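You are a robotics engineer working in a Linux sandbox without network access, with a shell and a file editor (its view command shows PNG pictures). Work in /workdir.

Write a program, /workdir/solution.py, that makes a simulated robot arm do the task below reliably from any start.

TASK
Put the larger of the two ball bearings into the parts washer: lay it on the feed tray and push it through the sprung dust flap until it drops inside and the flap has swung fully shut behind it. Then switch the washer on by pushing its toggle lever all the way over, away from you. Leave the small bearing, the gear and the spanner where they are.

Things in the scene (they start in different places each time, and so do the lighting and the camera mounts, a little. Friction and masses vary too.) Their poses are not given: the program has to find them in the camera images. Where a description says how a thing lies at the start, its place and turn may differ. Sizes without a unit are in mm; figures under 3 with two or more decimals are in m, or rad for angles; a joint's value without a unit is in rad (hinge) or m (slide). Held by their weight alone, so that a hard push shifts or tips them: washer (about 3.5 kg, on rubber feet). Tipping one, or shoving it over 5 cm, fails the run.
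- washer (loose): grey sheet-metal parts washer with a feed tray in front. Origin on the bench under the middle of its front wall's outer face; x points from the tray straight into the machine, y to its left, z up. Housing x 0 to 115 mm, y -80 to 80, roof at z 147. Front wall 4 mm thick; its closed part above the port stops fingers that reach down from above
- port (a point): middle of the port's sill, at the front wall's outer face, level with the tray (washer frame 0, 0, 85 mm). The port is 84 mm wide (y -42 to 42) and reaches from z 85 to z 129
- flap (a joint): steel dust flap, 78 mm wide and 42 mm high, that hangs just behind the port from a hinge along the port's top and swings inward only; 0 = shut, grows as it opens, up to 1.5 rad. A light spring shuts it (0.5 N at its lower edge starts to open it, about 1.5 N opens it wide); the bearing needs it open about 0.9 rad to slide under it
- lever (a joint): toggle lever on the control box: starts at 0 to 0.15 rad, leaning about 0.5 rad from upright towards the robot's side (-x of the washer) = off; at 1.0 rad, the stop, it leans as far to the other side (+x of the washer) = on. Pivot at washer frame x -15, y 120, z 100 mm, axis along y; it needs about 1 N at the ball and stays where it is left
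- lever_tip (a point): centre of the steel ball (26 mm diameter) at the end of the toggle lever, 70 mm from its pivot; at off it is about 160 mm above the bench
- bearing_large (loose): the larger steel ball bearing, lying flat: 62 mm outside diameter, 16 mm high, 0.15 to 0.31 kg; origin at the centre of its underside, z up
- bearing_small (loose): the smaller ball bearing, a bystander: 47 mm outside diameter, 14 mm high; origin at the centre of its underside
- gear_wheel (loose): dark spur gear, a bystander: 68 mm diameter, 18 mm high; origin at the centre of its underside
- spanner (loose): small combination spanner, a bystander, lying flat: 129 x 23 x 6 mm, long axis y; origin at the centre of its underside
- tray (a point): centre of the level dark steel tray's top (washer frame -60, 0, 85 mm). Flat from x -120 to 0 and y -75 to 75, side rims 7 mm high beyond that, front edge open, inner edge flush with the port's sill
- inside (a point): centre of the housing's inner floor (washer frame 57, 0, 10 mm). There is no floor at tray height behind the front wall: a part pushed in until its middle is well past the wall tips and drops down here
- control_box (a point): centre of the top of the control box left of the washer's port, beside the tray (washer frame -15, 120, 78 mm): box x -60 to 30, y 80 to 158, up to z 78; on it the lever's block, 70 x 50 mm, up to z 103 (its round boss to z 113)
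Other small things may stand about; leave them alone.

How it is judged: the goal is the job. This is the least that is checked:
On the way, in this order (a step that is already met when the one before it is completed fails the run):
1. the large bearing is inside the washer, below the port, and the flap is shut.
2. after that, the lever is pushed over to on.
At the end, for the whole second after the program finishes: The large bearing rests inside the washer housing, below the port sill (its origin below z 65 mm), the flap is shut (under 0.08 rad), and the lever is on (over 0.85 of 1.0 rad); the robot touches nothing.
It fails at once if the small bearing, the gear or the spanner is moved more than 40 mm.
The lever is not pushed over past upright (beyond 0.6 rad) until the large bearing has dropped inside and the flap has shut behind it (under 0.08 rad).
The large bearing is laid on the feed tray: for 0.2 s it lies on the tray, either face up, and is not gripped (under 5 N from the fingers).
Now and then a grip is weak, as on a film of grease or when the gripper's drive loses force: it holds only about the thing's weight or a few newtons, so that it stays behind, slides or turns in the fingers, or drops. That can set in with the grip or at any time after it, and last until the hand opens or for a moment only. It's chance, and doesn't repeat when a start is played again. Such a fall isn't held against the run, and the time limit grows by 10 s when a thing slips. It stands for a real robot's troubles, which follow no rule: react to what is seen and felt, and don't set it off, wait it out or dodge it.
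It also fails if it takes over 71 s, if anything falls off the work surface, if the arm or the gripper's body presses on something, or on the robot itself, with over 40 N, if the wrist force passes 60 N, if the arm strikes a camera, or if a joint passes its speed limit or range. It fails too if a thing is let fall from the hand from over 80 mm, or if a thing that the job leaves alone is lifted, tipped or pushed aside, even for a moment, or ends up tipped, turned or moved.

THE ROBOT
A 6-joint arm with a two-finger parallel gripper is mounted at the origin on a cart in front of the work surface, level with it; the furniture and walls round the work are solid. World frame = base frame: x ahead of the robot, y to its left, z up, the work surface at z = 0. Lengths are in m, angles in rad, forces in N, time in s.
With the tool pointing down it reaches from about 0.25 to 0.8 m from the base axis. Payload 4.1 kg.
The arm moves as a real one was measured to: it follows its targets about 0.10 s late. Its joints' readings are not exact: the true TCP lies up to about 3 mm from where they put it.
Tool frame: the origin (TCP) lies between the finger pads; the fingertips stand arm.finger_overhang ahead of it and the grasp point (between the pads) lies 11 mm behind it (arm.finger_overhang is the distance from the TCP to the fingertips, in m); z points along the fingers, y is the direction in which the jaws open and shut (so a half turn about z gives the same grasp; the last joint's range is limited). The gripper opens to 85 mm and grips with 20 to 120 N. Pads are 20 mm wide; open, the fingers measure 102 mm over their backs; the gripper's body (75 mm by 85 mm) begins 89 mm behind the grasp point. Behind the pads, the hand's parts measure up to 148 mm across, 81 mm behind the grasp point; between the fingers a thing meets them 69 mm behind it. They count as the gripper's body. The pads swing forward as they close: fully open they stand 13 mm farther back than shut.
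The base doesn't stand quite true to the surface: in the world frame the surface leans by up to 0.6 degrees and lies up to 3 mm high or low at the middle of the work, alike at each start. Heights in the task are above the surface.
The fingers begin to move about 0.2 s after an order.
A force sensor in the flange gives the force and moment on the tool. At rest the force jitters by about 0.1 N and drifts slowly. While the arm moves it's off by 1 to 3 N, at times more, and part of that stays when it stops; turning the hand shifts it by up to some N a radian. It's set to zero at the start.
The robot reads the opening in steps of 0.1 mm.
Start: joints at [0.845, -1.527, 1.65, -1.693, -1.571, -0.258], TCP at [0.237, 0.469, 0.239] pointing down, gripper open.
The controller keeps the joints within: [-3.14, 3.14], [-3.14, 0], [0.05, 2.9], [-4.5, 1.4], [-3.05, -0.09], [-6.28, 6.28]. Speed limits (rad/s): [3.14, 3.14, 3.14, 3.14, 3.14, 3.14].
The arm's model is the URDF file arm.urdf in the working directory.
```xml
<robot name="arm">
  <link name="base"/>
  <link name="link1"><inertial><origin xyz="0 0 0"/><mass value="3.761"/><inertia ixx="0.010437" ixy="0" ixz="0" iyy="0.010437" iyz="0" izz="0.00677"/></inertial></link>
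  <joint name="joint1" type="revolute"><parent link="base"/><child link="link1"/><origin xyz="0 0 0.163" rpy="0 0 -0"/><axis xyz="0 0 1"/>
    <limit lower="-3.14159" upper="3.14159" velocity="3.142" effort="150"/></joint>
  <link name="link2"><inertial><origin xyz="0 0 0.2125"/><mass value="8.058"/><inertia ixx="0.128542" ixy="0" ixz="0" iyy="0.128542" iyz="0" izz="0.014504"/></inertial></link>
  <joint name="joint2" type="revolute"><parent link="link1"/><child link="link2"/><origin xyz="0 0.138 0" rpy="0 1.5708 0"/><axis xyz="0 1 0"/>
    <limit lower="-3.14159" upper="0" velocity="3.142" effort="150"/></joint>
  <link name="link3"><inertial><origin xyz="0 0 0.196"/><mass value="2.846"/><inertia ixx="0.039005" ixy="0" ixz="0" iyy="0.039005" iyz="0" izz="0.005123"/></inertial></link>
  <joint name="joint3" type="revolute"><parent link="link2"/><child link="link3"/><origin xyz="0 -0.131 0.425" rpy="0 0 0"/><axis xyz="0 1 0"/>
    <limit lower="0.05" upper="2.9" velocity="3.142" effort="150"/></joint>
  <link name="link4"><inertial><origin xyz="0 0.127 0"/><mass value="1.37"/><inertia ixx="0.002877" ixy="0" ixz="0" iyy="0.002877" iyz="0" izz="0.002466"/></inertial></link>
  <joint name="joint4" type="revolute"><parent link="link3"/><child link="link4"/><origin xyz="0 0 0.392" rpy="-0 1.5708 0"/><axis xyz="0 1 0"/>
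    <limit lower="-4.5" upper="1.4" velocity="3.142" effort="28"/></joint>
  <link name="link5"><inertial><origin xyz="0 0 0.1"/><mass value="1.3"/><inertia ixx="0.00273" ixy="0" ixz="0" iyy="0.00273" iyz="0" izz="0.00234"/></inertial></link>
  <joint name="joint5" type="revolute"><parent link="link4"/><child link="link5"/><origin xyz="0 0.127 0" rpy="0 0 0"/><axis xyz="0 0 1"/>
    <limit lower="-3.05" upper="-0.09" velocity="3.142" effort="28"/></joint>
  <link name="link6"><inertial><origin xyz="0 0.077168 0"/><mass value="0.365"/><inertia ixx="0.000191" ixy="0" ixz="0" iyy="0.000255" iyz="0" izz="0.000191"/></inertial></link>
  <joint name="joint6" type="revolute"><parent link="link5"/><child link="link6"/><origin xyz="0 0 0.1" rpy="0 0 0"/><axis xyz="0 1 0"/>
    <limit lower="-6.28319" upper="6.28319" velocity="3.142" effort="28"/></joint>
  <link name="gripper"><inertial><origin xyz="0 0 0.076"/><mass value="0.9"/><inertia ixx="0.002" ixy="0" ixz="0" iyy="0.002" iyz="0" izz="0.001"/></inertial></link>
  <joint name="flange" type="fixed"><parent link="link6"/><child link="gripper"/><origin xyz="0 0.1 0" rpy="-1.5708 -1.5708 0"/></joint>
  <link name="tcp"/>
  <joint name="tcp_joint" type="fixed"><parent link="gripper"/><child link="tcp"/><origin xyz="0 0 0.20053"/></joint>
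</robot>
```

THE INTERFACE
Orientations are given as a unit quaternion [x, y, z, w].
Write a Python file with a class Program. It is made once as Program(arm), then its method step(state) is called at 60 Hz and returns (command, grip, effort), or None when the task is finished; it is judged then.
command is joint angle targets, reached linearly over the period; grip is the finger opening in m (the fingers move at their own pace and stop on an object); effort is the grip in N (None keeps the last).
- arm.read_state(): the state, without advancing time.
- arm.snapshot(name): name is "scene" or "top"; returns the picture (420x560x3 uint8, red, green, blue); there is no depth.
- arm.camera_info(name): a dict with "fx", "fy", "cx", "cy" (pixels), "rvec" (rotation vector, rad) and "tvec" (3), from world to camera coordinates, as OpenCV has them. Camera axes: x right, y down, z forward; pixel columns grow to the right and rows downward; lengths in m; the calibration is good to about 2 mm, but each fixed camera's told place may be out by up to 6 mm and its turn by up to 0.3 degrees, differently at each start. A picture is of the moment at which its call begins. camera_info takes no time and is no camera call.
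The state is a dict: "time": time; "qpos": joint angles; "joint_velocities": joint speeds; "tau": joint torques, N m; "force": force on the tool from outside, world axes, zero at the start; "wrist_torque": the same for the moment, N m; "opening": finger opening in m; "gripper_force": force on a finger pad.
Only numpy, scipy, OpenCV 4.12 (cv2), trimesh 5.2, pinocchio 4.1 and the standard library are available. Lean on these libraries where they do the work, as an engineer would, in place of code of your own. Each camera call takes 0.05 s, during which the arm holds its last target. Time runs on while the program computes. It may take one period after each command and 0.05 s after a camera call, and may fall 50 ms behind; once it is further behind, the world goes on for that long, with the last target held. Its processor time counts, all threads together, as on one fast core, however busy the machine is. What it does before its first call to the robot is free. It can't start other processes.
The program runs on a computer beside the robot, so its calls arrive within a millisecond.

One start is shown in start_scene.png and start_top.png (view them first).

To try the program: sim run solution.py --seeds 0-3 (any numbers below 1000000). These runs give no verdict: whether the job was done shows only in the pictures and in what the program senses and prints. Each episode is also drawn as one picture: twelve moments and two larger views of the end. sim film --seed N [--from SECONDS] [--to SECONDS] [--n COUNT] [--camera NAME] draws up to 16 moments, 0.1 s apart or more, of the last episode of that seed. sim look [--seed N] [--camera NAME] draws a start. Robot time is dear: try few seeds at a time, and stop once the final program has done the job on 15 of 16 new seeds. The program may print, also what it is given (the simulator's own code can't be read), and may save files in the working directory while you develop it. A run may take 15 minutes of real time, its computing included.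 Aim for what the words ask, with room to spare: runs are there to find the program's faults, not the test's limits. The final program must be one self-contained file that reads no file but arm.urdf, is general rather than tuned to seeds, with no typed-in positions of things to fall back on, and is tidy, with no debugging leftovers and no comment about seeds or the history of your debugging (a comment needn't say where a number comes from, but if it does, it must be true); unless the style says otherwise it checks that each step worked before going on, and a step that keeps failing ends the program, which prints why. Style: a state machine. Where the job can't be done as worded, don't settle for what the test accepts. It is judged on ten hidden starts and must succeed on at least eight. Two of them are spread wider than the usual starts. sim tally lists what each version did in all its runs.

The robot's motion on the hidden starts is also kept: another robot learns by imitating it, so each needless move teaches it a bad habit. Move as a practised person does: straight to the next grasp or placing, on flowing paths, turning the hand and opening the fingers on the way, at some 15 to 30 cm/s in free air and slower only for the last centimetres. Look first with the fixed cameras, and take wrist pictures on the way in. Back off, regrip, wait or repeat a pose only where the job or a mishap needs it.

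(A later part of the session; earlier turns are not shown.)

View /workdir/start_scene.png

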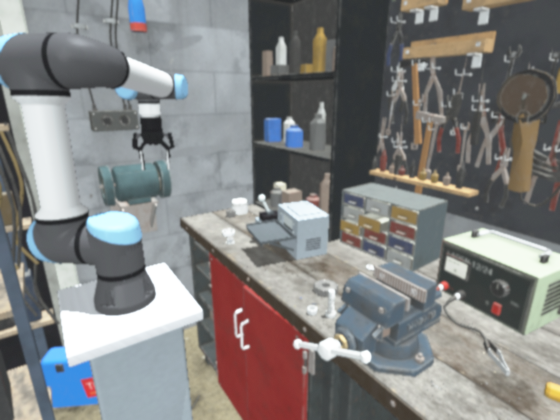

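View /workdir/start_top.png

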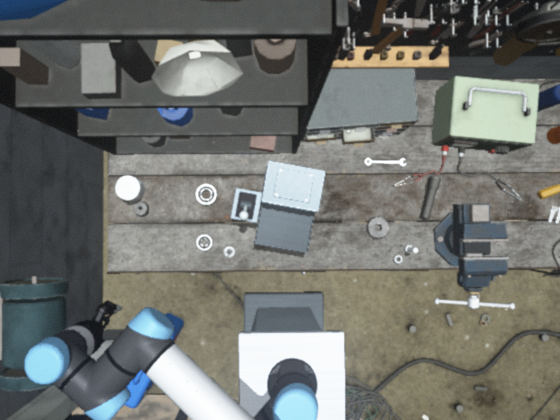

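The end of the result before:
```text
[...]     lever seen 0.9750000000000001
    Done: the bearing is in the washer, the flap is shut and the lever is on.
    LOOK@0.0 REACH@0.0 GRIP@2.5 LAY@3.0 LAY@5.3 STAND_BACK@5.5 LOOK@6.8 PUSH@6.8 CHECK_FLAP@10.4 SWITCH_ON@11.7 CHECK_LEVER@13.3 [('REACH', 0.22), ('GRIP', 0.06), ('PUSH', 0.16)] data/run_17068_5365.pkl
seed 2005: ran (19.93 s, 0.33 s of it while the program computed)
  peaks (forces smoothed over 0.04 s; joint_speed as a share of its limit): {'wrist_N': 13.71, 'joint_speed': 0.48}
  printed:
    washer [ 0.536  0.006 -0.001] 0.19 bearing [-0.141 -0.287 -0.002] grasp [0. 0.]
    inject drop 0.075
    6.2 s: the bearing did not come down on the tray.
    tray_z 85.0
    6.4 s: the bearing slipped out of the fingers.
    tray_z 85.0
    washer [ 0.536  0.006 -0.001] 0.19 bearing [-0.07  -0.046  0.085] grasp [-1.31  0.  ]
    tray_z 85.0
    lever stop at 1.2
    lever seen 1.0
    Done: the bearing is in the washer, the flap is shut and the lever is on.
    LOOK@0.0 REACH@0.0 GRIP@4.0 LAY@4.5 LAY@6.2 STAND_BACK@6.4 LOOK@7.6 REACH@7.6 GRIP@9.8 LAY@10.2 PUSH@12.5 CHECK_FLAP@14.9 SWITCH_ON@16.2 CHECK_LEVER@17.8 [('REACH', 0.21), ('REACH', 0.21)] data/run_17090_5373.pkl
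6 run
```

```bash
cd /workdir; sed -i 's/TRIES = 4 /TRIES = 5 /' solution.py; awk 'length>120{print FILENAME": "FNR" "length}' solution.py; sed -n 1,75p solution.py; sed -n '/^Feed = /,/^def trajectory/p' solution.py
```

```bash
cd /workdir; sed -n '/^class State/,$p' solution.py
```

```text
"""Feed the large ball bearing into the parts washer, then switch the washer on.

A hand pose is [x, y, z, heading, tilt]: the TCP, the compass direction in which the hand
faces, and how far the fingers point that way from straight down. The jaws stay level.
Lengths are in m, angles in rad, forces in N.
"""
import copy
from collections import Counter, deque, namedtuple
from enum import Enum, auto
from itertools import product

import cv2
import numpy as np
import pinocchio as pin
from scipy.ndimage import median_filter, uniform_filter1d
from scipy.optimize import least_squares

DT = 1 / 60
UP = np.array([0.0, 0.0, 1.0])

# ---------------------------------------------------------------- the things, in their own frames

BEARING_RADIUS, BEARING_HEIGHT = 0.031, 0.016
GEAR_RADIUS, GEAR_HEIGHT = 0.034, 0.018
# Brightness rings seen from above, as (outer radius, level).
BEARING_RINGS = ((0.0135, 0.0), (0.0195, 1.0), (0.023, 0.0), (0.0315, 1.0))
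GEAR_RINGS = ((0.010, -0.5), (0.031, 0.5), (0.036, -0.5))
PART_HEIGHT, ODDMENT_HEIGHT, VICE_HEIGHT, SHELF_HEIGHT = 0.02, 0.07, 0.18, 1.0  # allowed for what stands about

TRAY_Z, ROOF_Z = 0.085, 0.147
ROOF_SAG = 0.0055  # how much lower the bright roof looks from the scene camera
LEVER_PIVOT, LEVER_LENGTH, BALL_RADIUS = np.array([-0.015, 0.120, 0.100]), 0.070, 0.013
WASHER_BOXES = np.array([  # low corner, high corner
    [(-0.120, -0.079, 0.078), (0.000, 0.079, 0.085)],  # tray
    [(-0.120, -0.079, 0.078), (0.000, -0.075, 0.092)],  # its rims
    [(-0.120, 0.075, 0.078), (0.000, 0.079, 0.092)],
    [(-0.120, -0.079, 0.070), (-0.116, 0.079, 0.085)],  # its front lip
    [(-0.025, -0.057, 0.029), (0.000, 0.057, 0.080)],  # the struts under it
    [(-0.055, -0.057, 0.044), (0.000, 0.057, 0.080)],
    [(-0.090, -0.057, 0.060), (0.000, 0.057, 0.080)],
    [(0.000, -0.080, 0.000), (0.115, 0.080, 0.149)],  # housing
    [(-0.060, 0.080, 0.000), (0.030, 0.158, 0.078)],  # control box
    [(-0.050, 0.095, 0.078), (0.020, 0.145, 0.113)],  # lever block
    [(-0.062, 0.107, 0.113), (-0.010, 0.133, 0.177)],  # lever, off
])
TRAY_BOX, BODY_BOXES = WASHER_BOXES[:1], WASHER_BOXES[7:]
ROOF_EDGES = [((0, -0.080, ROOF_Z), (0.115, -0.080, ROOF_Z)), ((0.115, -0.080, ROOF_Z), (0.115, 0.080, ROOF_Z)),
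              ((0.115, 0.080, ROOF_Z), (0, 0.080, ROOF_Z)), ((0, 0.080, ROOF_Z), (0, -0.080, ROOF_Z))]
LOW_EDGES = [((-0.120, -0.078, TRAY_Z), (-0.120, 0.078, TRAY_Z)), ((-0.120, -0.078, 0.090), (-0.005, -0.078, 0.090)),
             ((-0.120, 0.078, 0.090), (-0.065, 0.078, 0.090)), ((-0.060, 0.085, 0.078), (-0.060, 0.158, 0.078)),
             ((-0.060, 0.158, 0.078), (0.030, 0.158, 0.078)), ((0.030, 0.095, 0.078), (0.030, 0.158, 0.078))]

# ---------------------------------------------------------------- the robot and its cell

VIEW = (0.24, 0.82, -0.56, 0.64)  # x and y range that is searched
BASE_RADIUS = 0.0745  # the robot's dark foot
CAP_RADIUS, CAP_HEIGHT = 0.0355, 0.047  # rim of the blue cap above the last joint
OPEN, RELEASED, CLAMPED, FORKED, SHUT = 0.085, 0.076, 0.044, 0.026, 0.0  # finger openings
GRIP_FORCE = 35.0
PAD_HALF_WIDTH = 0.010
WRIST_LENGTH = 0.3005  # from the TCP back to where the last two joints' axes cross
PAD_SETBACK = 0.0055  # how much farther back the pads stand on the bearing than when shut
TIP_GAP = 0.003  # kept between the fingertips and the bench or the tray
MARGIN = 0.018  # wanted between the hand and anything it passes

FAST, CARRY, NEAR, PUSH, CREEP = 0.28, 0.23, 0.07, 0.07, 0.012  # m/s
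TURN_RATE, JOINT_RATE = 1.3, 1.6  # rad/s
LAY_X = -0.052  # where on the tray the bearing is laid
PUSH_END_X = 0.0  # how far the fingertips follow it
PUSH_TILT = 0.35  # lets the fingertips reach under the wall above the port
LEVER_READY_X = -0.078  # where the fingers wait in front of the lever's ball
STAND_BACK_X = 0.31  # from the robot's base; there the arm hides nothing from the cameras


def bench_z(x, y):
Feed = namedtuple("Feed", "port tray roof")  # brightness samples from the scene camera


def feed_is_clear(now, empty):
    """Whether the tray is bare and the port shows only its flap: a bearing there is a new, bright patch."""
    flap = np.median(now.port[len(now.port) // 2:])
    bright = max(0.82 * np.percentile(now.roof, 75), 1.15 * flap)
    return all(np.mean((seen > bright) & (seen > 1.25 * before)) < 0.02
               for seen, before in ((now.port, empty.port), (now.tray, empty.tray)))


class Sight:
    """What one pair of pictures shows, taken with the arm clear of the bench."""

    def __init__(self, top, top_camera, scene, scene_camera, washer):
        self.washer = washer
        self.top_colour, self.top, self.top_camera = top, top.mean(axis=2), top_camera
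        self.scene, self.scene_camera = scene.mean(axis=2), scene_camera
        self.bench = visible_past(washer, WASHER_BOXES, top_camera, self.top.shape)

    def bearing(self):
        """The centre of the large bearing's underside, or None."""
        for search in (self.bearing_on_bench, self.bearing_on_tray, self.bearing_under_washer):
            found = search()
            if found is not None:
                return found
        return None

    def rings_at(self, visible, z):
        """The large bearing's underside, if its two bright rings show on a surface at height z, or None."""
        score, x, y = find_rings(self.top, visible, self.top_camera, self.washer.origin[2] + z + BEARING_HEIGHT,
                                 BEARING_RINGS)
        return np.array([x, y, bench_z(x, y) + z]) if score > 0.62 else None

    def bearing_on_tray(self):
        tray = cv2.dilate(1 - visible_past(self.washer, TRAY_BOX, self.top_camera, self.top.shape), np.ones((9, 9)))
        return self.rings_at(tray * visible_past(self.washer, BODY_BOXES, self.top_camera, self.top.shape), TRAY_Z)

    def bearing_on_bench(self):
        return self.rings_at(self.bench, 0.0)

    def bearing_under_washer(self):
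        """Look for the bearing's outline in both pictures, wherever the washer hides much of it from above."""
        centres = self.washer.world(np.mgrid[-0.15:0.16:0.002, -0.16:0.22:0.002, 0:1].reshape(3, -1).T)
        hidden = cv2.dilate(1 - self.bench, np.ones((11, 11)))
        centres = centres[sample(hidden, self.top_camera.project(centres + BEARING_HEIGHT * UP)) > 0.5]
        centres = centres[self.washer.distance(centres) > BEARING_RADIUS - 0.004]
        radial, total, shown = spokes(32), 0.0, 0.0
        for grey, camera in ((self.scene, self.scene_camera), (self.top, self.top_camera)):
            far = radial @ (self.washer.origin - camera.centre) > 0
            rim = BEARING_RADIUS * radial + np.outer(far, BEARING_HEIGHT * UP)
            pixels, normals = camera.outline(centres[:, None] + rim, np.cross(UP, radial))
            visible = sample(visible_past(self.washer, WASHER_BOXES, camera, grey.shape), pixels)
            total += (contrast(grey, pixels + 0.3 * normals, normals) * visible).mean(axis=1)
            shown += visible.mean(axis=1)
        score = total / np.maximum(shown, 0.8)
        return centres[score.argmax()] if score.max() > 4.8 else None

    def obstacles(self, bearing):
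        """What to keep clear of besides the washer: bright parts, gear, dark oddments, blue vice, shelf."""
        cell = Obstacle.CELL
        colour = self.top_camera.plan_view(self.top_colour, 0.01, cell)
        view = colour.mean(axis=2)
        x, y = np.indices(view.shape) * cell + np.reshape(VIEW[::2], (2, 1, 1))
        free = self.top_camera.plan_view(cv2.erode(self.bench, np.ones((5, 5))), 0.01, cell) > 0.5
        free &= np.hypot(x - bearing[0], y - bearing[1]) > BEARING_RADIUS + 0.012
        ground = cv2.medianBlur(np.clip(view, 0, 255).astype(np.uint8), 45)
        parts = free & (view > np.minimum(ground + 60.0, 245))
        score, gear_x, gear_y = find_rings(self.top, self.bench, self.top_camera, GEAR_HEIGHT, GEAR_RINGS)
        if score > 0.3 and np.hypot(gear_x - bearing[0], gear_y - bearing[1]) > 2 * BEARING_RADIUS:
            parts |= np.hypot(x - gear_x, y - gear_y) < GEAR_RADIUS
        # Filtering along the planks passes over their seams.
        spots = free & (cv2.morphologyEx(view, cv2.MORPH_BLACKHAT, np.ones((1, 7))) > 0.33 * ground)
        blueness = cv2.blur(np.log((colour[..., 2] + 20) / (colour[..., 0] + 20)), (3, 3))
        blue = (free & (blueness > np.median(blueness) + 0.14)).astype(np.uint8)
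        vice = cv2.morphologyEx(blue, cv2.MORPH_OPEN, np.ones((5, 5))) > 0
        # The shelf on the left begins at the sharpest lasting drop in brightness behind the things.
        profile = median_filter(np.median(view[:, y[0] > 0.1], axis=1), 7)
        drops = np.where(x[:-2, 0] > max(bearing[0], self.washer.origin[0]), profile[:-2] - profile[2:], 0)
        shelf = x > x[drops.argmax() + 1, 0]
        return [Obstacle(parts, PART_HEIGHT, 1.0), Obstacle(parts | spots, ODDMENT_HEIGHT, 0.3),
                Obstacle(vice, VICE_HEIGHT, 0.5), Obstacle(shelf, SHELF_HEIGHT, 0.6)]

    def feed(self, image):
        """The port (from the sill up), the tray and the roof in this or a later scene picture."""
        grey = image.mean(axis=2)

        def patch(xs, ys, zs):
            return sample(grey, self.scene_camera.project(self.washer.world([p[::-1] for p in product(zs, ys, xs)])))

        across = np.linspace(-0.033, 0.033, 23)
        return Feed(port=patch([0.004], across, np.linspace(0.086, 0.122, 13)),
                    tray=patch(np.linspace(-0.110, -0.010, 21), 1.8 * across, [TRAY_Z + 0.004]),
                    roof=patch(np.linspace(0.020, 0.100, 9), 1.8 * across, [ROOF_Z - ROOF_SAG]))

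    def lever_angle(self, image):
        """The angle at which the lever's bright ball shows best in a later scene picture."""
        angles, radial = np.linspace(0, 1, 41), spokes(20)[:, :2]
        centres = self.washer.world([lever_ball(angle) for angle in angles])
        radius = BALL_RADIUS * self.scene_camera.matrix[0, 0] / np.linalg.norm(centres[0] - self.scene_camera.centre)
        pixels = self.scene_camera.project(centres)[:, None] + (radius + 0.3) * radial
        scores = contrast(image.mean(axis=2), pixels, radial).mean(axis=1)
        return angles[scores.argmax()]


# ---------------------------------------------------------------- planning

class Obstacle:
    """Things marked in a plan view, with the height allowed for them and how sure that is (0 to 1)."""
    CELL = 0.004

    def __init__(self, marks, height, weight):
        self.map = cv2.distanceTransform((~marks).astype(np.uint8), cv2.DIST_L2, 5) * self.CELL
        self.height, self.weight = height, weight

    def risk(self, points):
        points = points[points[:, 2] < self.height + MARGIN]
        cells = np.rint((points[:, :2] - VIEW[::2]) / self.CELL).astype(int)
        i, j = np.clip(cells, 0, np.array(self.map.shape) - 1).T
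        distances = np.hypot(self.map[i, j], np.maximum(points[:, 2] - self.height, 0))
        return self.weight * (MARGIN - distances.min(initial=MARGIN))


def hand_hull():
    """Points on the open hand and the wrist, in the tool frame."""
    fingers = product((-0.011, 0.011), (-0.051, -0.035, 0.035, 0.051), np.arange(0.0, -0.065, -0.012))
    links = [(x, y, -depth) for depth, half in ((0.066, 0.064), (0.082, 0.074), (0.100, 0.074))
             for x in (-0.019, 0.019) for y in np.linspace(-half, half, 7)]
    body = [spoke * [0.040, 0.045, 0] - depth * UP for spoke in spokes(10)
            for depth in (0.10, 0.12, 0.145, 0.18, 0.24, 0.32)]
    return np.array([*fingers, *links, *body])


HAND = hand_hull()
Grasp = namedtuple("Grasp", "pose entry bearing hull")  # entry: the pose from which the way up is free


class Planner:
    """Chooses grasps and routes that keep the hand clear of the washer and the other things."""

    def __init__(self, washer, obstacles):
        self.washer, self.obstacles = washer, obstacles
        low, high = WASHER_BOXES.min(axis=(0, 1)), WASHER_BOXES.max(axis=(0, 1))
        self.middle, self.extent = (low + high) / 2, (high - low) / 2 + MARGIN

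    def risk(self, poses, hull=HAND):
        """By how much the hand comes too near to anything, or the wrist to the robot's own shoulder."""
        poses = np.array(poses)
        rotations = np.array([hand_rotation(*pose[3:]) for pose in poses])
        points = (hull @ rotations.transpose(0, 2, 1) + poses[:, None, :3]).reshape(-1, 3)
        near = points[np.all(np.abs(self.washer.local(points) - self.middle) < self.extent, axis=1)]
        x, y, z = (poses[:, :3] - WRIST_LENGTH * rotations[:, :, 2]).T
        crowding = np.max(np.interp(z, (0.20, 0.36), (0.27, 0.19)) - np.hypot(x, y), initial=0)
        gap = self.washer.distance(near).min(initial=MARGIN)
        return (MARGIN - gap + 10 * max(0.004 - gap, 0) + crowding
                + sum(obstacle.risk(points) for obstacle in self.obstacles))

    def grasp(self, bearing, overhang, heading_now):
        """The clear grasp with the least tilt and turning, or None."""
        options = []
        for tilt, swing in product(np.linspace(0, 1.15, 11), np.radians(np.arange(-105, 106, 15))):
            heading = self.washer.yaw + swing
            effort = 3 * tilt + 5 * tilt ** 3 + abs(swing) + 0.3 * abs(heading - heading_now)
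            options.append((effort, heading, tilt))
        best_cost, best = np.inf, None
        for effort, heading, tilt in sorted(options):
            if effort > best_cost:
                break
            # The pads' middle line crosses the bearing's axis at the top face.
            depth = (BEARING_HEIGHT - TIP_GAP - PAD_HALF_WIDTH * np.sin(tilt)) / np.cos(tilt)
            pose = backed_off(np.r_[bearing + BEARING_HEIGHT * UP, heading, tilt], overhang - PAD_SETBACK - depth)
            risk = self.risk([backed_off(pose, distance) for distance in (0, 0.006, 0.03, 0.06)])
            cost = effort + (risk / 0.005) ** 2
            if cost < best_cost:
                best_cost, best = cost, pose
        certain = Planner(self.washer, [obstacle for obstacle in self.obstacles if obstacle.weight == 1])
        if certain.risk([best, backed_off(best, 0.03)]) > MARGIN:
            return None
        rim = np.concatenate([bearing + BEARING_RADIUS * spokes(16) + z * UP for z in (0, BEARING_HEIGHT)])
        hull = np.vstack([HAND, (rim - best[:3]) @ hand_rotation(*best[3:])])
        # From under the tray the bearing has to come out sideways before it can go up.
        slides = np.arange(0, 0.13, 0.01)
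        entries = [raised(best, 0.025) - np.r_[slide * turn(best[3])[:, 0], 0, 0] for slide in slides]
        risks = np.array([self.risk(np.linspace(entry, raised(entry, 0.07), 7), hull) for entry in entries])
        return Grasp(best, entries[np.argmin((risks / 0.005) ** 2 + 30 * slides)], bearing, hull)

    def carry(self, grasp, start, place):
        """The pose that lays the grasped bearing at this place, and the way from start to just above it."""
        offset = turn(self.washer.yaw - grasp.pose[3]) @ (grasp.pose[:3] - grasp.bearing)
        laid = np.r_[place + offset, self.washer.yaw, grasp.pose[4]]
        return laid, [start, *self.route(raised(start, 0.02), raised(laid, 0.027), grasp.hull)]

    def candidate_routes(self, start, goal):
        """Ways from start to goal: straight, over things, and round the washer's front."""
        def via(share, z, place=None):
            pose = start + share * (goal - start)
            pose[2] = z
            pose[4] = min(pose[4], start[4] + share ** 4 * (goal[4] - start[4]))  # lean late
            if place is not None:
                pose[:2] = self.washer.world([*place, 0])[:2]
            return pose

        yield [start, goal]
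        level = max(start[2], goal[2])
        for z in [level] + [z for z in (0.15, 0.18, 0.21) if z > goal[2]]:
            for shares in ((0.15,), (0.4,), (0.6,), (0.85,), (1,), (0.2, 0.7), (0.3, 0.9), (0, 0.6), (0, 1)):
                yield [start, *(via(share, z) for share in shares), goal]
        for x, ys in product((-0.06, -0.11, -0.125, -0.14, -0.16),
                             ((-0.15,), (-0.12,), (0.05,), (0.08,), (0.11,), (0.15, 0.05), (0.19, 0.05))):
            places = [self.washer.local(start[:3])[:2], *((x, y) for y in ys), self.washer.local(goal[:3])[:2]]
            way = np.cumsum(np.linalg.norm(np.diff(places, axis=0), axis=1))
            vias = [via(done / way[-1], level, place) for done, place in zip(way, places[1:-1])]
            yield [start, *vias, goal]
            if start[2] < level:
                climb = 0.6 * start + 0.4 * vias[0]
                yield [start, raised(climb, level - climb[2]), *vias, goal]

    def route(self, start, goal, hull=HAND):
        """The way from start to goal that is best for its length and its risk."""
        def length(route):
            return np.linalg.norm(np.diff(route, axis=0)[:, :3], axis=1).sum()

        def penalty(poses):
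            return 0.05 * (max(self.risk(poses, hull) - unavoidable, 0) / 0.003) ** 2

        unavoidable = self.risk([start, goal], hull)
        best_cost, best = np.inf, None
        for route in sorted(self.candidate_routes(start, goal), key=length):
            if length(route) > best_cost:
                break
            poses = np.concatenate([np.linspace(a, b, int(length([a, b]) / 0.015) + 2)
                                    for a, b in zip(route, route[1:])])
            if length(route) + penalty(poses[::4]) < best_cost:  # a quick look first
                cost = length(route) + penalty(poses)
                if cost < best_cost:
                    best_cost, best = cost, route
        return best


def trajectory(start, legs):
```

```text
class State(Enum):
    LOOK = auto()
    REACH = auto()
    GRIP = auto()
    LAY = auto()
    PUSH = auto()
    CHECK_FLAP = auto()
    SWITCH_ON = auto()
    CHECK_LEVER = auto()
    STAND_BACK = auto()
    DONE = auto()


class GiveUp(Exception):
    """The job cannot go on."""


class Program:
    """A state machine. A state is a generator: it yields once per period and returns the next state."""
    TRIES = 5  # how often a state may be entered

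    def __init__(self, arm):
        self.arm = arm
        self.kinematics = Kinematics()
        self.handlers = {
            State.LOOK: self.look, State.REACH: self.reach, State.GRIP: self.grip, State.LAY: self.lay,
            State.PUSH: self.push, State.CHECK_FLAP: self.check_flap, State.SWITCH_ON: self.switch_on,
            State.CHECK_LEVER: self.check_lever, State.STAND_BACK: self.stand_back,
        }
        self.sensed = arm.read_state()
        self.forces = deque([self.sensed["force"]] * 18, maxlen=18)
        self.q = np.array(self.sensed["qpos"])
        tcp = self.kinematics.frame(self.q)
        self.pose = np.r_[tcp.translation, np.arctan2(tcp.rotation[1, 0], tcp.rotation[0, 0]), 0.0]
        self.opening = OPEN
        self.top_camera = self.scene_camera = self.empty_feed = None  # set at the first look
        self.washer = self.sight = self.planner = self.bearing = None
        self.grasp = self.laid = self.carry = None
        self.tray_z = TRAY_Z
        self.pushed = False
        self.stops_felt = 0
        self.trouble = ""
        self.machine = self.run()

    def step(self, state):
        self.sensed = state
        self.forces.append(state["force"])
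        try:
            next(self.machine)
        except StopIteration:
            return None
        except GiveUp as reason:
            print(f"Stopped: {reason}.")
            return None
        self.q = self.kinematics.solve(self.pose, self.q)
        return self.q, self.opening, GRIP_FORCE

    def run(self):
        state, entered = State.LOOK, Counter()
        while state is not State.DONE:
            entered[state] += 1
            if entered[state] > self.TRIES:
                raise GiveUp(f"{state.name} was tried {self.TRIES} times; last, {self.trouble}")
            state = yield from self.handlers[state]()
        print("Done: the bearing is in the washer, the flap is shut and the lever is on.")

    # ---- sensing and moving

    def retry(self, state, trouble):
        self.trouble = trouble
        print(f"{self.sensed['time']:.1f} s: {trouble}.")
        return state

    def picture(self, name):
        return self.arm.snapshot(name).astype(np.float32)

    def tcp(self):
        return self.kinematics.frame(self.sensed["qpos"]).translation

    def bump(self):
        """The change in force over the last moment, which leaves out the sensor's drifting offset."""
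        return self.forces[-1] - np.median(list(self.forces)[:9], axis=0)

    def struck(self):
        """Whether a force has suddenly come on, as against one that has been relieved."""
        force, bump = self.forces[-1], self.bump()
        return np.linalg.norm(bump) > 10.0 and np.linalg.norm(force) > np.linalg.norm(force - bump)

    def holding(self):
        """Whether the opening fits the bearing; under load it reads a few mm less."""
        return -0.010 < self.sensed["opening"] - 2 * BEARING_RADIUS < 0.004

    def settle(self):
        """Let a contact's jolt die down, and feel later bumps against the force that is left."""
        yield from self.wait(0.1)
        self.forces.extend([self.sensed["force"]] * self.forces.maxlen)

    def wait(self, seconds, until=lambda: False):
        """Stand still; returns whether the condition came true."""
        for _ in range(round(seconds / DT)):
            if until():
                return True
            yield
        return False

    def move(self, legs, until=lambda: False):
        """Follow the legs; returns True if the condition or a knock cut the move short."""
        path, progress = trajectory(self.pose, legs), 0.0

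        def at(index):
            return np.array([np.interp(index, range(len(path)), column) for column in path.T])

        while progress < len(path) - 1:
            if self.struck() or until():
                lead = self.pose[:3] - self.tcp()
                distance = max(np.linalg.norm(lead), 1e-6)
                if self.struck() or distance < 0.01:  # do not press on; a fast free move just coasts to rest
                    self.pose = np.r_[self.tcp() - 0.0003 * lead / distance, self.pose[3:]]
                yield from self.settle()
                return True
            rate = np.abs(self.kinematics.solve(at(progress + 1), self.q) - self.q).max() / DT
            progress += JOINT_RATE / max(rate, JOINT_RATE)
            self.pose = at(progress)
            yield
        return False

    def release(self):
        self.opening = RELEASED
        if not (yield from self.wait(1.5, lambda: self.sensed["opening"] > 2 * BEARING_RADIUS + 0.004)):
            raise GiveUp("the fingers do not open")

    def pushing_pose(self, x, y, z, tilt):
        """The pose with the shut fingertips' front corner at x and their lowest corner at z, in the washer's frame."""
        tip = self.washer.world([x - PAD_HALF_WIDTH * np.cos(tilt), y, z + PAD_HALF_WIDTH * np.sin(tilt)])
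        return backed_off(np.r_[tip, self.washer.yaw, tilt], self.arm.finger_overhang)

    def lever_pose(self, x):
        """The pose with the fingers' front at x, in line with the lever and reaching a little below its ball."""
        return self.pushing_pose(x, LEVER_PIVOT[1], lever_ball(1.0)[2] - 0.008 + self.tray_z - TRAY_Z, 0.0)

    def survey(self):
        """Take both pictures and find the washer; the first ones also correct the cameras."""
        top, scene = self.picture("top"), self.picture("scene")
        if self.top_camera is None:
            wrist = self.kinematics.frame(self.sensed["qpos"], "link6").translation
            self.top_camera = calibrate_top(top, Camera(self.arm.camera_info("top")), wrist)
        washer = find_washer(top, self.top_camera) or self.washer
        if washer is None:
            return None
        if self.scene_camera is None:
            self.scene_camera = calibrate_scene(scene.mean(axis=2), Camera(self.arm.camera_info("scene")), washer)
        self.washer, self.sight = washer, Sight(top, self.top_camera, scene, self.scene_camera, washer)
        if self.empty_feed is None:
            self.empty_feed = self.sight.feed(scene)
        return self.sight

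    def feed_is_clear(self):
        return feed_is_clear(self.sight.feed(self.picture("scene")), self.empty_feed)

    def plan_carry(self, start):
        self.laid, self.carry = self.planner.carry(self.grasp, start, self.washer.world([LAY_X, 0, TRAY_Z]))

    # ---- states

    def look(self):
        """Find the washer and the bearing, and decide how to go on."""
        for _ in range(4):
            sight = self.survey()
            if sight is not None:
                self.bearing = sight.bearing_on_tray() if self.pushed else sight.bearing()
                if self.bearing is not None or self.pushed:
                    break
            yield from self.wait(0.5)
        else:
            raise GiveUp(f"the {'washer' if self.washer is None else 'large bearing'} is nowhere to be seen")
        if self.bearing is None:
            if self.feed_is_clear():
                return State.SWITCH_ON
            self.bearing = self.washer.world([-0.025, 0, TRAY_Z])  # stuck in the port, under the roof
        self.planner = Planner(self.washer, sight.obstacles(self.bearing))
        x, y, z = self.washer.local(self.bearing)
        if z > TRAY_Z / 2 and x > -0.09 and abs(y) < 0.02:
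            return State.PUSH
        self.pushed = False
        self.grasp = self.planner.grasp(self.bearing, self.arm.finger_overhang, self.pose[3])
        if self.grasp is None:
            raise GiveUp("the hand has no room to grasp the bearing")
        return State.REACH

    def reach(self):
        """Bring the open fingers down round the bearing."""
        self.opening = OPEN
        pose, entry = self.grasp.pose, self.grasp.entry
        legs = [(via, FAST) for via in self.planner.route(self.pose, raised(entry, 0.035))]
        near = pose + (entry - pose) * 0.018 / np.linalg.norm(entry - pose)
        if (yield from self.move(legs + [(entry, 0.18), (near, 0.15), (pose, NEAR)])):
            return self.retry(State.STAND_BACK, "the hand met something on its way to the bearing")
        return State.GRIP

    def grip(self):
        """Close the fingers and check that they hold something of the bearing's size, and firmly."""
        self.opening = CLAMPED
        yield
        self.plan_carry(self.grasp.entry)
        yield from self.wait(0.7, lambda: self.sensed["opening"] < 2 * BEARING_RADIUS - 0.001)
        yield from self.settle()
        if not self.holding():
            return self.retry(State.STAND_BACK, "the fingers missed the bearing")
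        if self.sensed["gripper_force"] < 0.4 * GRIP_FORCE:
            yield from self.release()
            return self.retry(State.GRIP, "the grip feels weak")
        return State.LAY

    def lay(self):
        """Carry the bearing to the tray, lower it until it is felt to touch, and let go."""
        laid = self.laid
        legs = [(self.carry[0], 0.15)] + [(via, CARRY) for via in self.carry[1:]]
        legs += [(raised(laid, 0.012), 0.10), (raised(laid, 0.003), 0.04), (raised(laid, -0.008), CREEP)]

        def over_tray():
            return np.linalg.norm(self.tcp() - laid[:3]) < 0.02

        touched = yield from self.move(legs, lambda: not self.holding() or (over_tray() and self.bump()[2] > 4.0))
        if not self.holding():
            return self.retry(State.STAND_BACK, "the bearing slipped out of the fingers")
        if not (touched and over_tray()):
            self.plan_carry(raised(self.pose, 0.01))
            return self.retry(State.LAY, "the bearing did not come down on the tray")
        self.tray_z = TRAY_Z + np.clip(self.tcp()[2] - laid[2], -0.004, 0.0)
        self.bearing = self.washer.world([LAY_X, 0, self.tray_z])
        yield from self.release()
        return State.PUSH

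    def push(self):
        """Get behind the bearing and push it in between two fingertips, which keep it in line."""
        x, y, _ = self.washer.local(self.bearing)
        z = self.tray_z + TIP_GAP
        behind = self.pushing_pose(min(x, 0) - BEARING_RADIUS - 0.010, y, z, PUSH_TILT)
        if np.linalg.norm(self.tcp() - self.bearing) < BEARING_RADIUS:
            legs = [(behind, 0.13)]
        else:
            legs = [(via, FAST) for via in self.planner.route(self.pose, raised(behind, 0.03))] + [(behind, NEAR)]

        def fork_when_clear():
            if np.linalg.norm((self.pose[:3] - self.bearing)[:2]) > 0.015:
                self.opening = FORKED
            return False

        if (yield from self.move(legs, fork_when_clear)):
            return self.retry(State.STAND_BACK, "the hand met something on its way behind the bearing")
        yield from self.wait(0.6, lambda: self.sensed["opening"] < FORKED + 0.012)
        self.pushed = True
        yield from self.move([(self.pushing_pose(PUSH_END_X, 0, z, PUSH_TILT), PUSH)])
        return State.CHECK_FLAP

    def check_flap(self):
        """Go to the lever, and from there see that the bearing is gone and the flap is shut."""
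        self.opening = SHUT
        x = min(self.washer.local(self.pose[:3])[0], -0.01) - 0.02
        legs = [(self.pushing_pose(x, 0, self.tray_z + 0.008, PUSH_TILT), 0.15),
                (self.pushing_pose(-0.085, 0.075, 0.140, 0.1), 0.22), (self.lever_pose(LEVER_READY_X), 0.20)]
        if (yield from self.move(legs)):
            return self.retry(State.STAND_BACK, "the hand met something on its way to the lever")
        for _ in range(3):
            if self.feed_is_clear():
                return State.SWITCH_ON
            yield from self.wait(0.3)
        return self.retry(State.STAND_BACK, "the bearing has not dropped in")

    def switch_on(self):
        """Push the lever over until its stop is felt."""
        self.opening = SHUT
        ready, stop = self.lever_pose(LEVER_READY_X), lever_ball(1.0)[0] - BALL_RADIUS
        legs = [(via, CARRY) for via in self.planner.route(self.pose, ready)]
        legs += [(self.lever_pose(stop - 0.002), 0.09), (self.lever_pose(stop + 0.009), CREEP)]

        def at_end():
            return self.washer.local(self.tcp())[0] + PAD_HALF_WIDTH > stop - 0.005

        def at_stop():
            return at_end() and self.bump() @ self.washer.axes[:, 0] < -3.0

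        if (yield from self.move(legs, at_stop)) and at_end():
            self.stops_felt += 1
        return State.CHECK_LEVER

    def check_lever(self):
        """Draw back from the lever and see that it stays on."""
        yield from self.move([(raised(self.lever_pose(-0.04), 0.035), 0.15)])
        angle = self.sight.lever_angle(self.picture("scene"))
        if angle > 0.87 or self.stops_felt > 1:  # the stop, felt twice, outweighs an unclear picture
            return State.DONE
        return self.retry(State.SWITCH_ON, f"the lever stands at {angle:.2f} rad")

    def stand_back(self):
        """After a mishap, take the hand out of the top camera's view of the bench."""
        self.opening = OPEN
        clear = backed_off(self.pose, 0.04)
        aside = np.r_[STAND_BACK_X, self.pose[1], 0.20, self.washer.yaw, 0.0]
        legs = [(clear, 0.15)] + [(via, FAST) for via in self.planner.route(clear, aside)]
        if (yield from self.move(legs)):
            raise GiveUp("the hand is blocked")
        return State.LOOK
```

```bash
cd /workdir; python - <<'E'
s=open('solution.py').read()
def rep(a,b):
    global s
    assert s.count(a)==1,a
    s=s.replace(a,b)
rep("clear = backed_off(self.pose, 0.04)","clear = backed_off(self.pose, 0.04 + 0.07 * self.pose[4])  # a leaning hand may be under the tray")
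rep("    def feed_is_clear(self):","    def bearing_is_gone(self):")
s=s.replace("self.feed_is_clear()","self.bearing_is_gone()")
rep("see that the bearing is gone and the flap is shut.","see that the bearing is gone and no longer holds the flap open.")
open('solution.py','w').write(s)
from solution import *
K=Kinematics();worst=[9,9,0]
class A:
    finger_overhang=.008
    def read_state(s):return dict(force=np.zeros(3),qpos=np.array([0.845,-1.527,1.65,-1.693,-1.571,-0.258]))
lo=np.array([-3.14,-3.14,.05,-4.5,-3.05,-6.28]);hi=np.array([3.14,0,2.9,1.4,-.09,6.28])
for x,y,yaw in product((.41,.52,.63),(-.25,-.08,0,.08,.2),(-.5,0,.5)):
    P=Program(A());P.washer=Washer(x,y,yaw);q=P.q
    way=[P.pushing_pose(-.04,0,.12,0),P.pushing_pose(-.04,0,.09,0),P.pushing_pose(-.093,0,.087,.35),P.pushing_pose(0,0,.087,.35),P.pushing_pose(-.085,.075,.14,.1),P.lever_pose(-.078),P.lever_pose(.01)]
    for p in trajectory(P.pose,[(w,.2) for w in way]):
        n=K.solve(p,q);worst[2]=max(worst[2],abs(n-q).max()*60);q=n
        a=K.frame(q,'link2');u=K.frame(q,'link5').translation-a.translation;z=a.rotation[:,2]
        worst[0]=min(worst[0],(q-lo).min(),(hi-q).min());worst[1]=min(worst[1],np.linalg.norm(u-np.clip(u@z,0,.425)*z))
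print('joint margin, wrist to upper arm, joint rate',worst)
E
sim run solution.py --seeds 5000-5007 | grep -v drawn
```

```text
joint margin, wrist to upper arm, joint rate [np.float64(0.2632156910166734), np.float64(0.18962895456027332), np.float64(1.917170248418385)]
seed 5000: ran (18.27 s, 0.22 s of it while the program computed)
  peaks (forces smoothed over 0.04 s; joint_speed as a share of its limit): {'wrist_N': 15.24, 'joint_speed': 0.34}
  printed:
    4.6 s: the bearing slipped out of the fingers.
    Done: the bearing is in the washer, the flap is shut and the lever is on.
seed 5001: ran (14.57 s, 0.15 s of it while the program computed)
  peaks (forces smoothed over 0.04 s; joint_speed as a share of its limit): {'wrist_N': 12.4, 'joint_speed': 0.34}
  printed:
    Done: the bearing is in the washer, the flap is shut and the lever is on.
seed 5002: ran (13.82 s, 0.14 s of it while the program computed)
  peaks (forces smoothed over 0.04 s; joint_speed as a share of its limit): {'wrist_N': 11.88, 'joint_speed': 0.33}
  printed:
    Done: the bearing is in the washer, the flap is shut and the lever is on.
seed 5003: ran (13.06 s, 0.14 s of it while the program computed)
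  peaks (forces smoothed over 0.04 s; joint_speed as a share of its limit): {'wrist_N': 12.63, 'joint_speed': 0.34}
  printed:
    Done: the bearing is in the washer, the flap is shut and the lever is on.
seed 5004: ran (15.17 s, 0.12 s of it while the program computed)
  peaks (forces smoothed over 0.04 s; joint_speed as a share of its limit): {'wrist_N': 13.96, 'joint_speed': 0.33}
  printed:
    Done: the bearing is in the washer, the flap is shut and the lever is on.
seed 5005: ran (14.56 s, 0.11 s of it while the program computed)
  peaks (forces smoothed over 0.04 s; joint_speed as a share of its limit): {'wrist_N': 12.24, 'joint_speed': 0.3}
  printed:
    Done: the bearing is in the washer, the flap is shut and the lever is on.
seed 5006: ran (13.52 s, 0.19 s of it while the program computed)
  peaks (forces smoothed over 0.04 s; joint_speed as a share of its limit): {'wrist_N': 12.35, 'joint_speed': 0.33}
  printed:
    Done: the bearing is in the washer, the flap is shut and the lever is on.
seed 5007: ran (13.53 s, 0.17 s of it while the program computed)
  peaks (forces smoothed over 0.04 s; joint_speed as a share of its limit): {'wrist_N': 15.62, 'joint_speed': 0.31}
  printed:
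    Done: the bearing is in the washer, the flap is shut and the lever is on.
8 run
```

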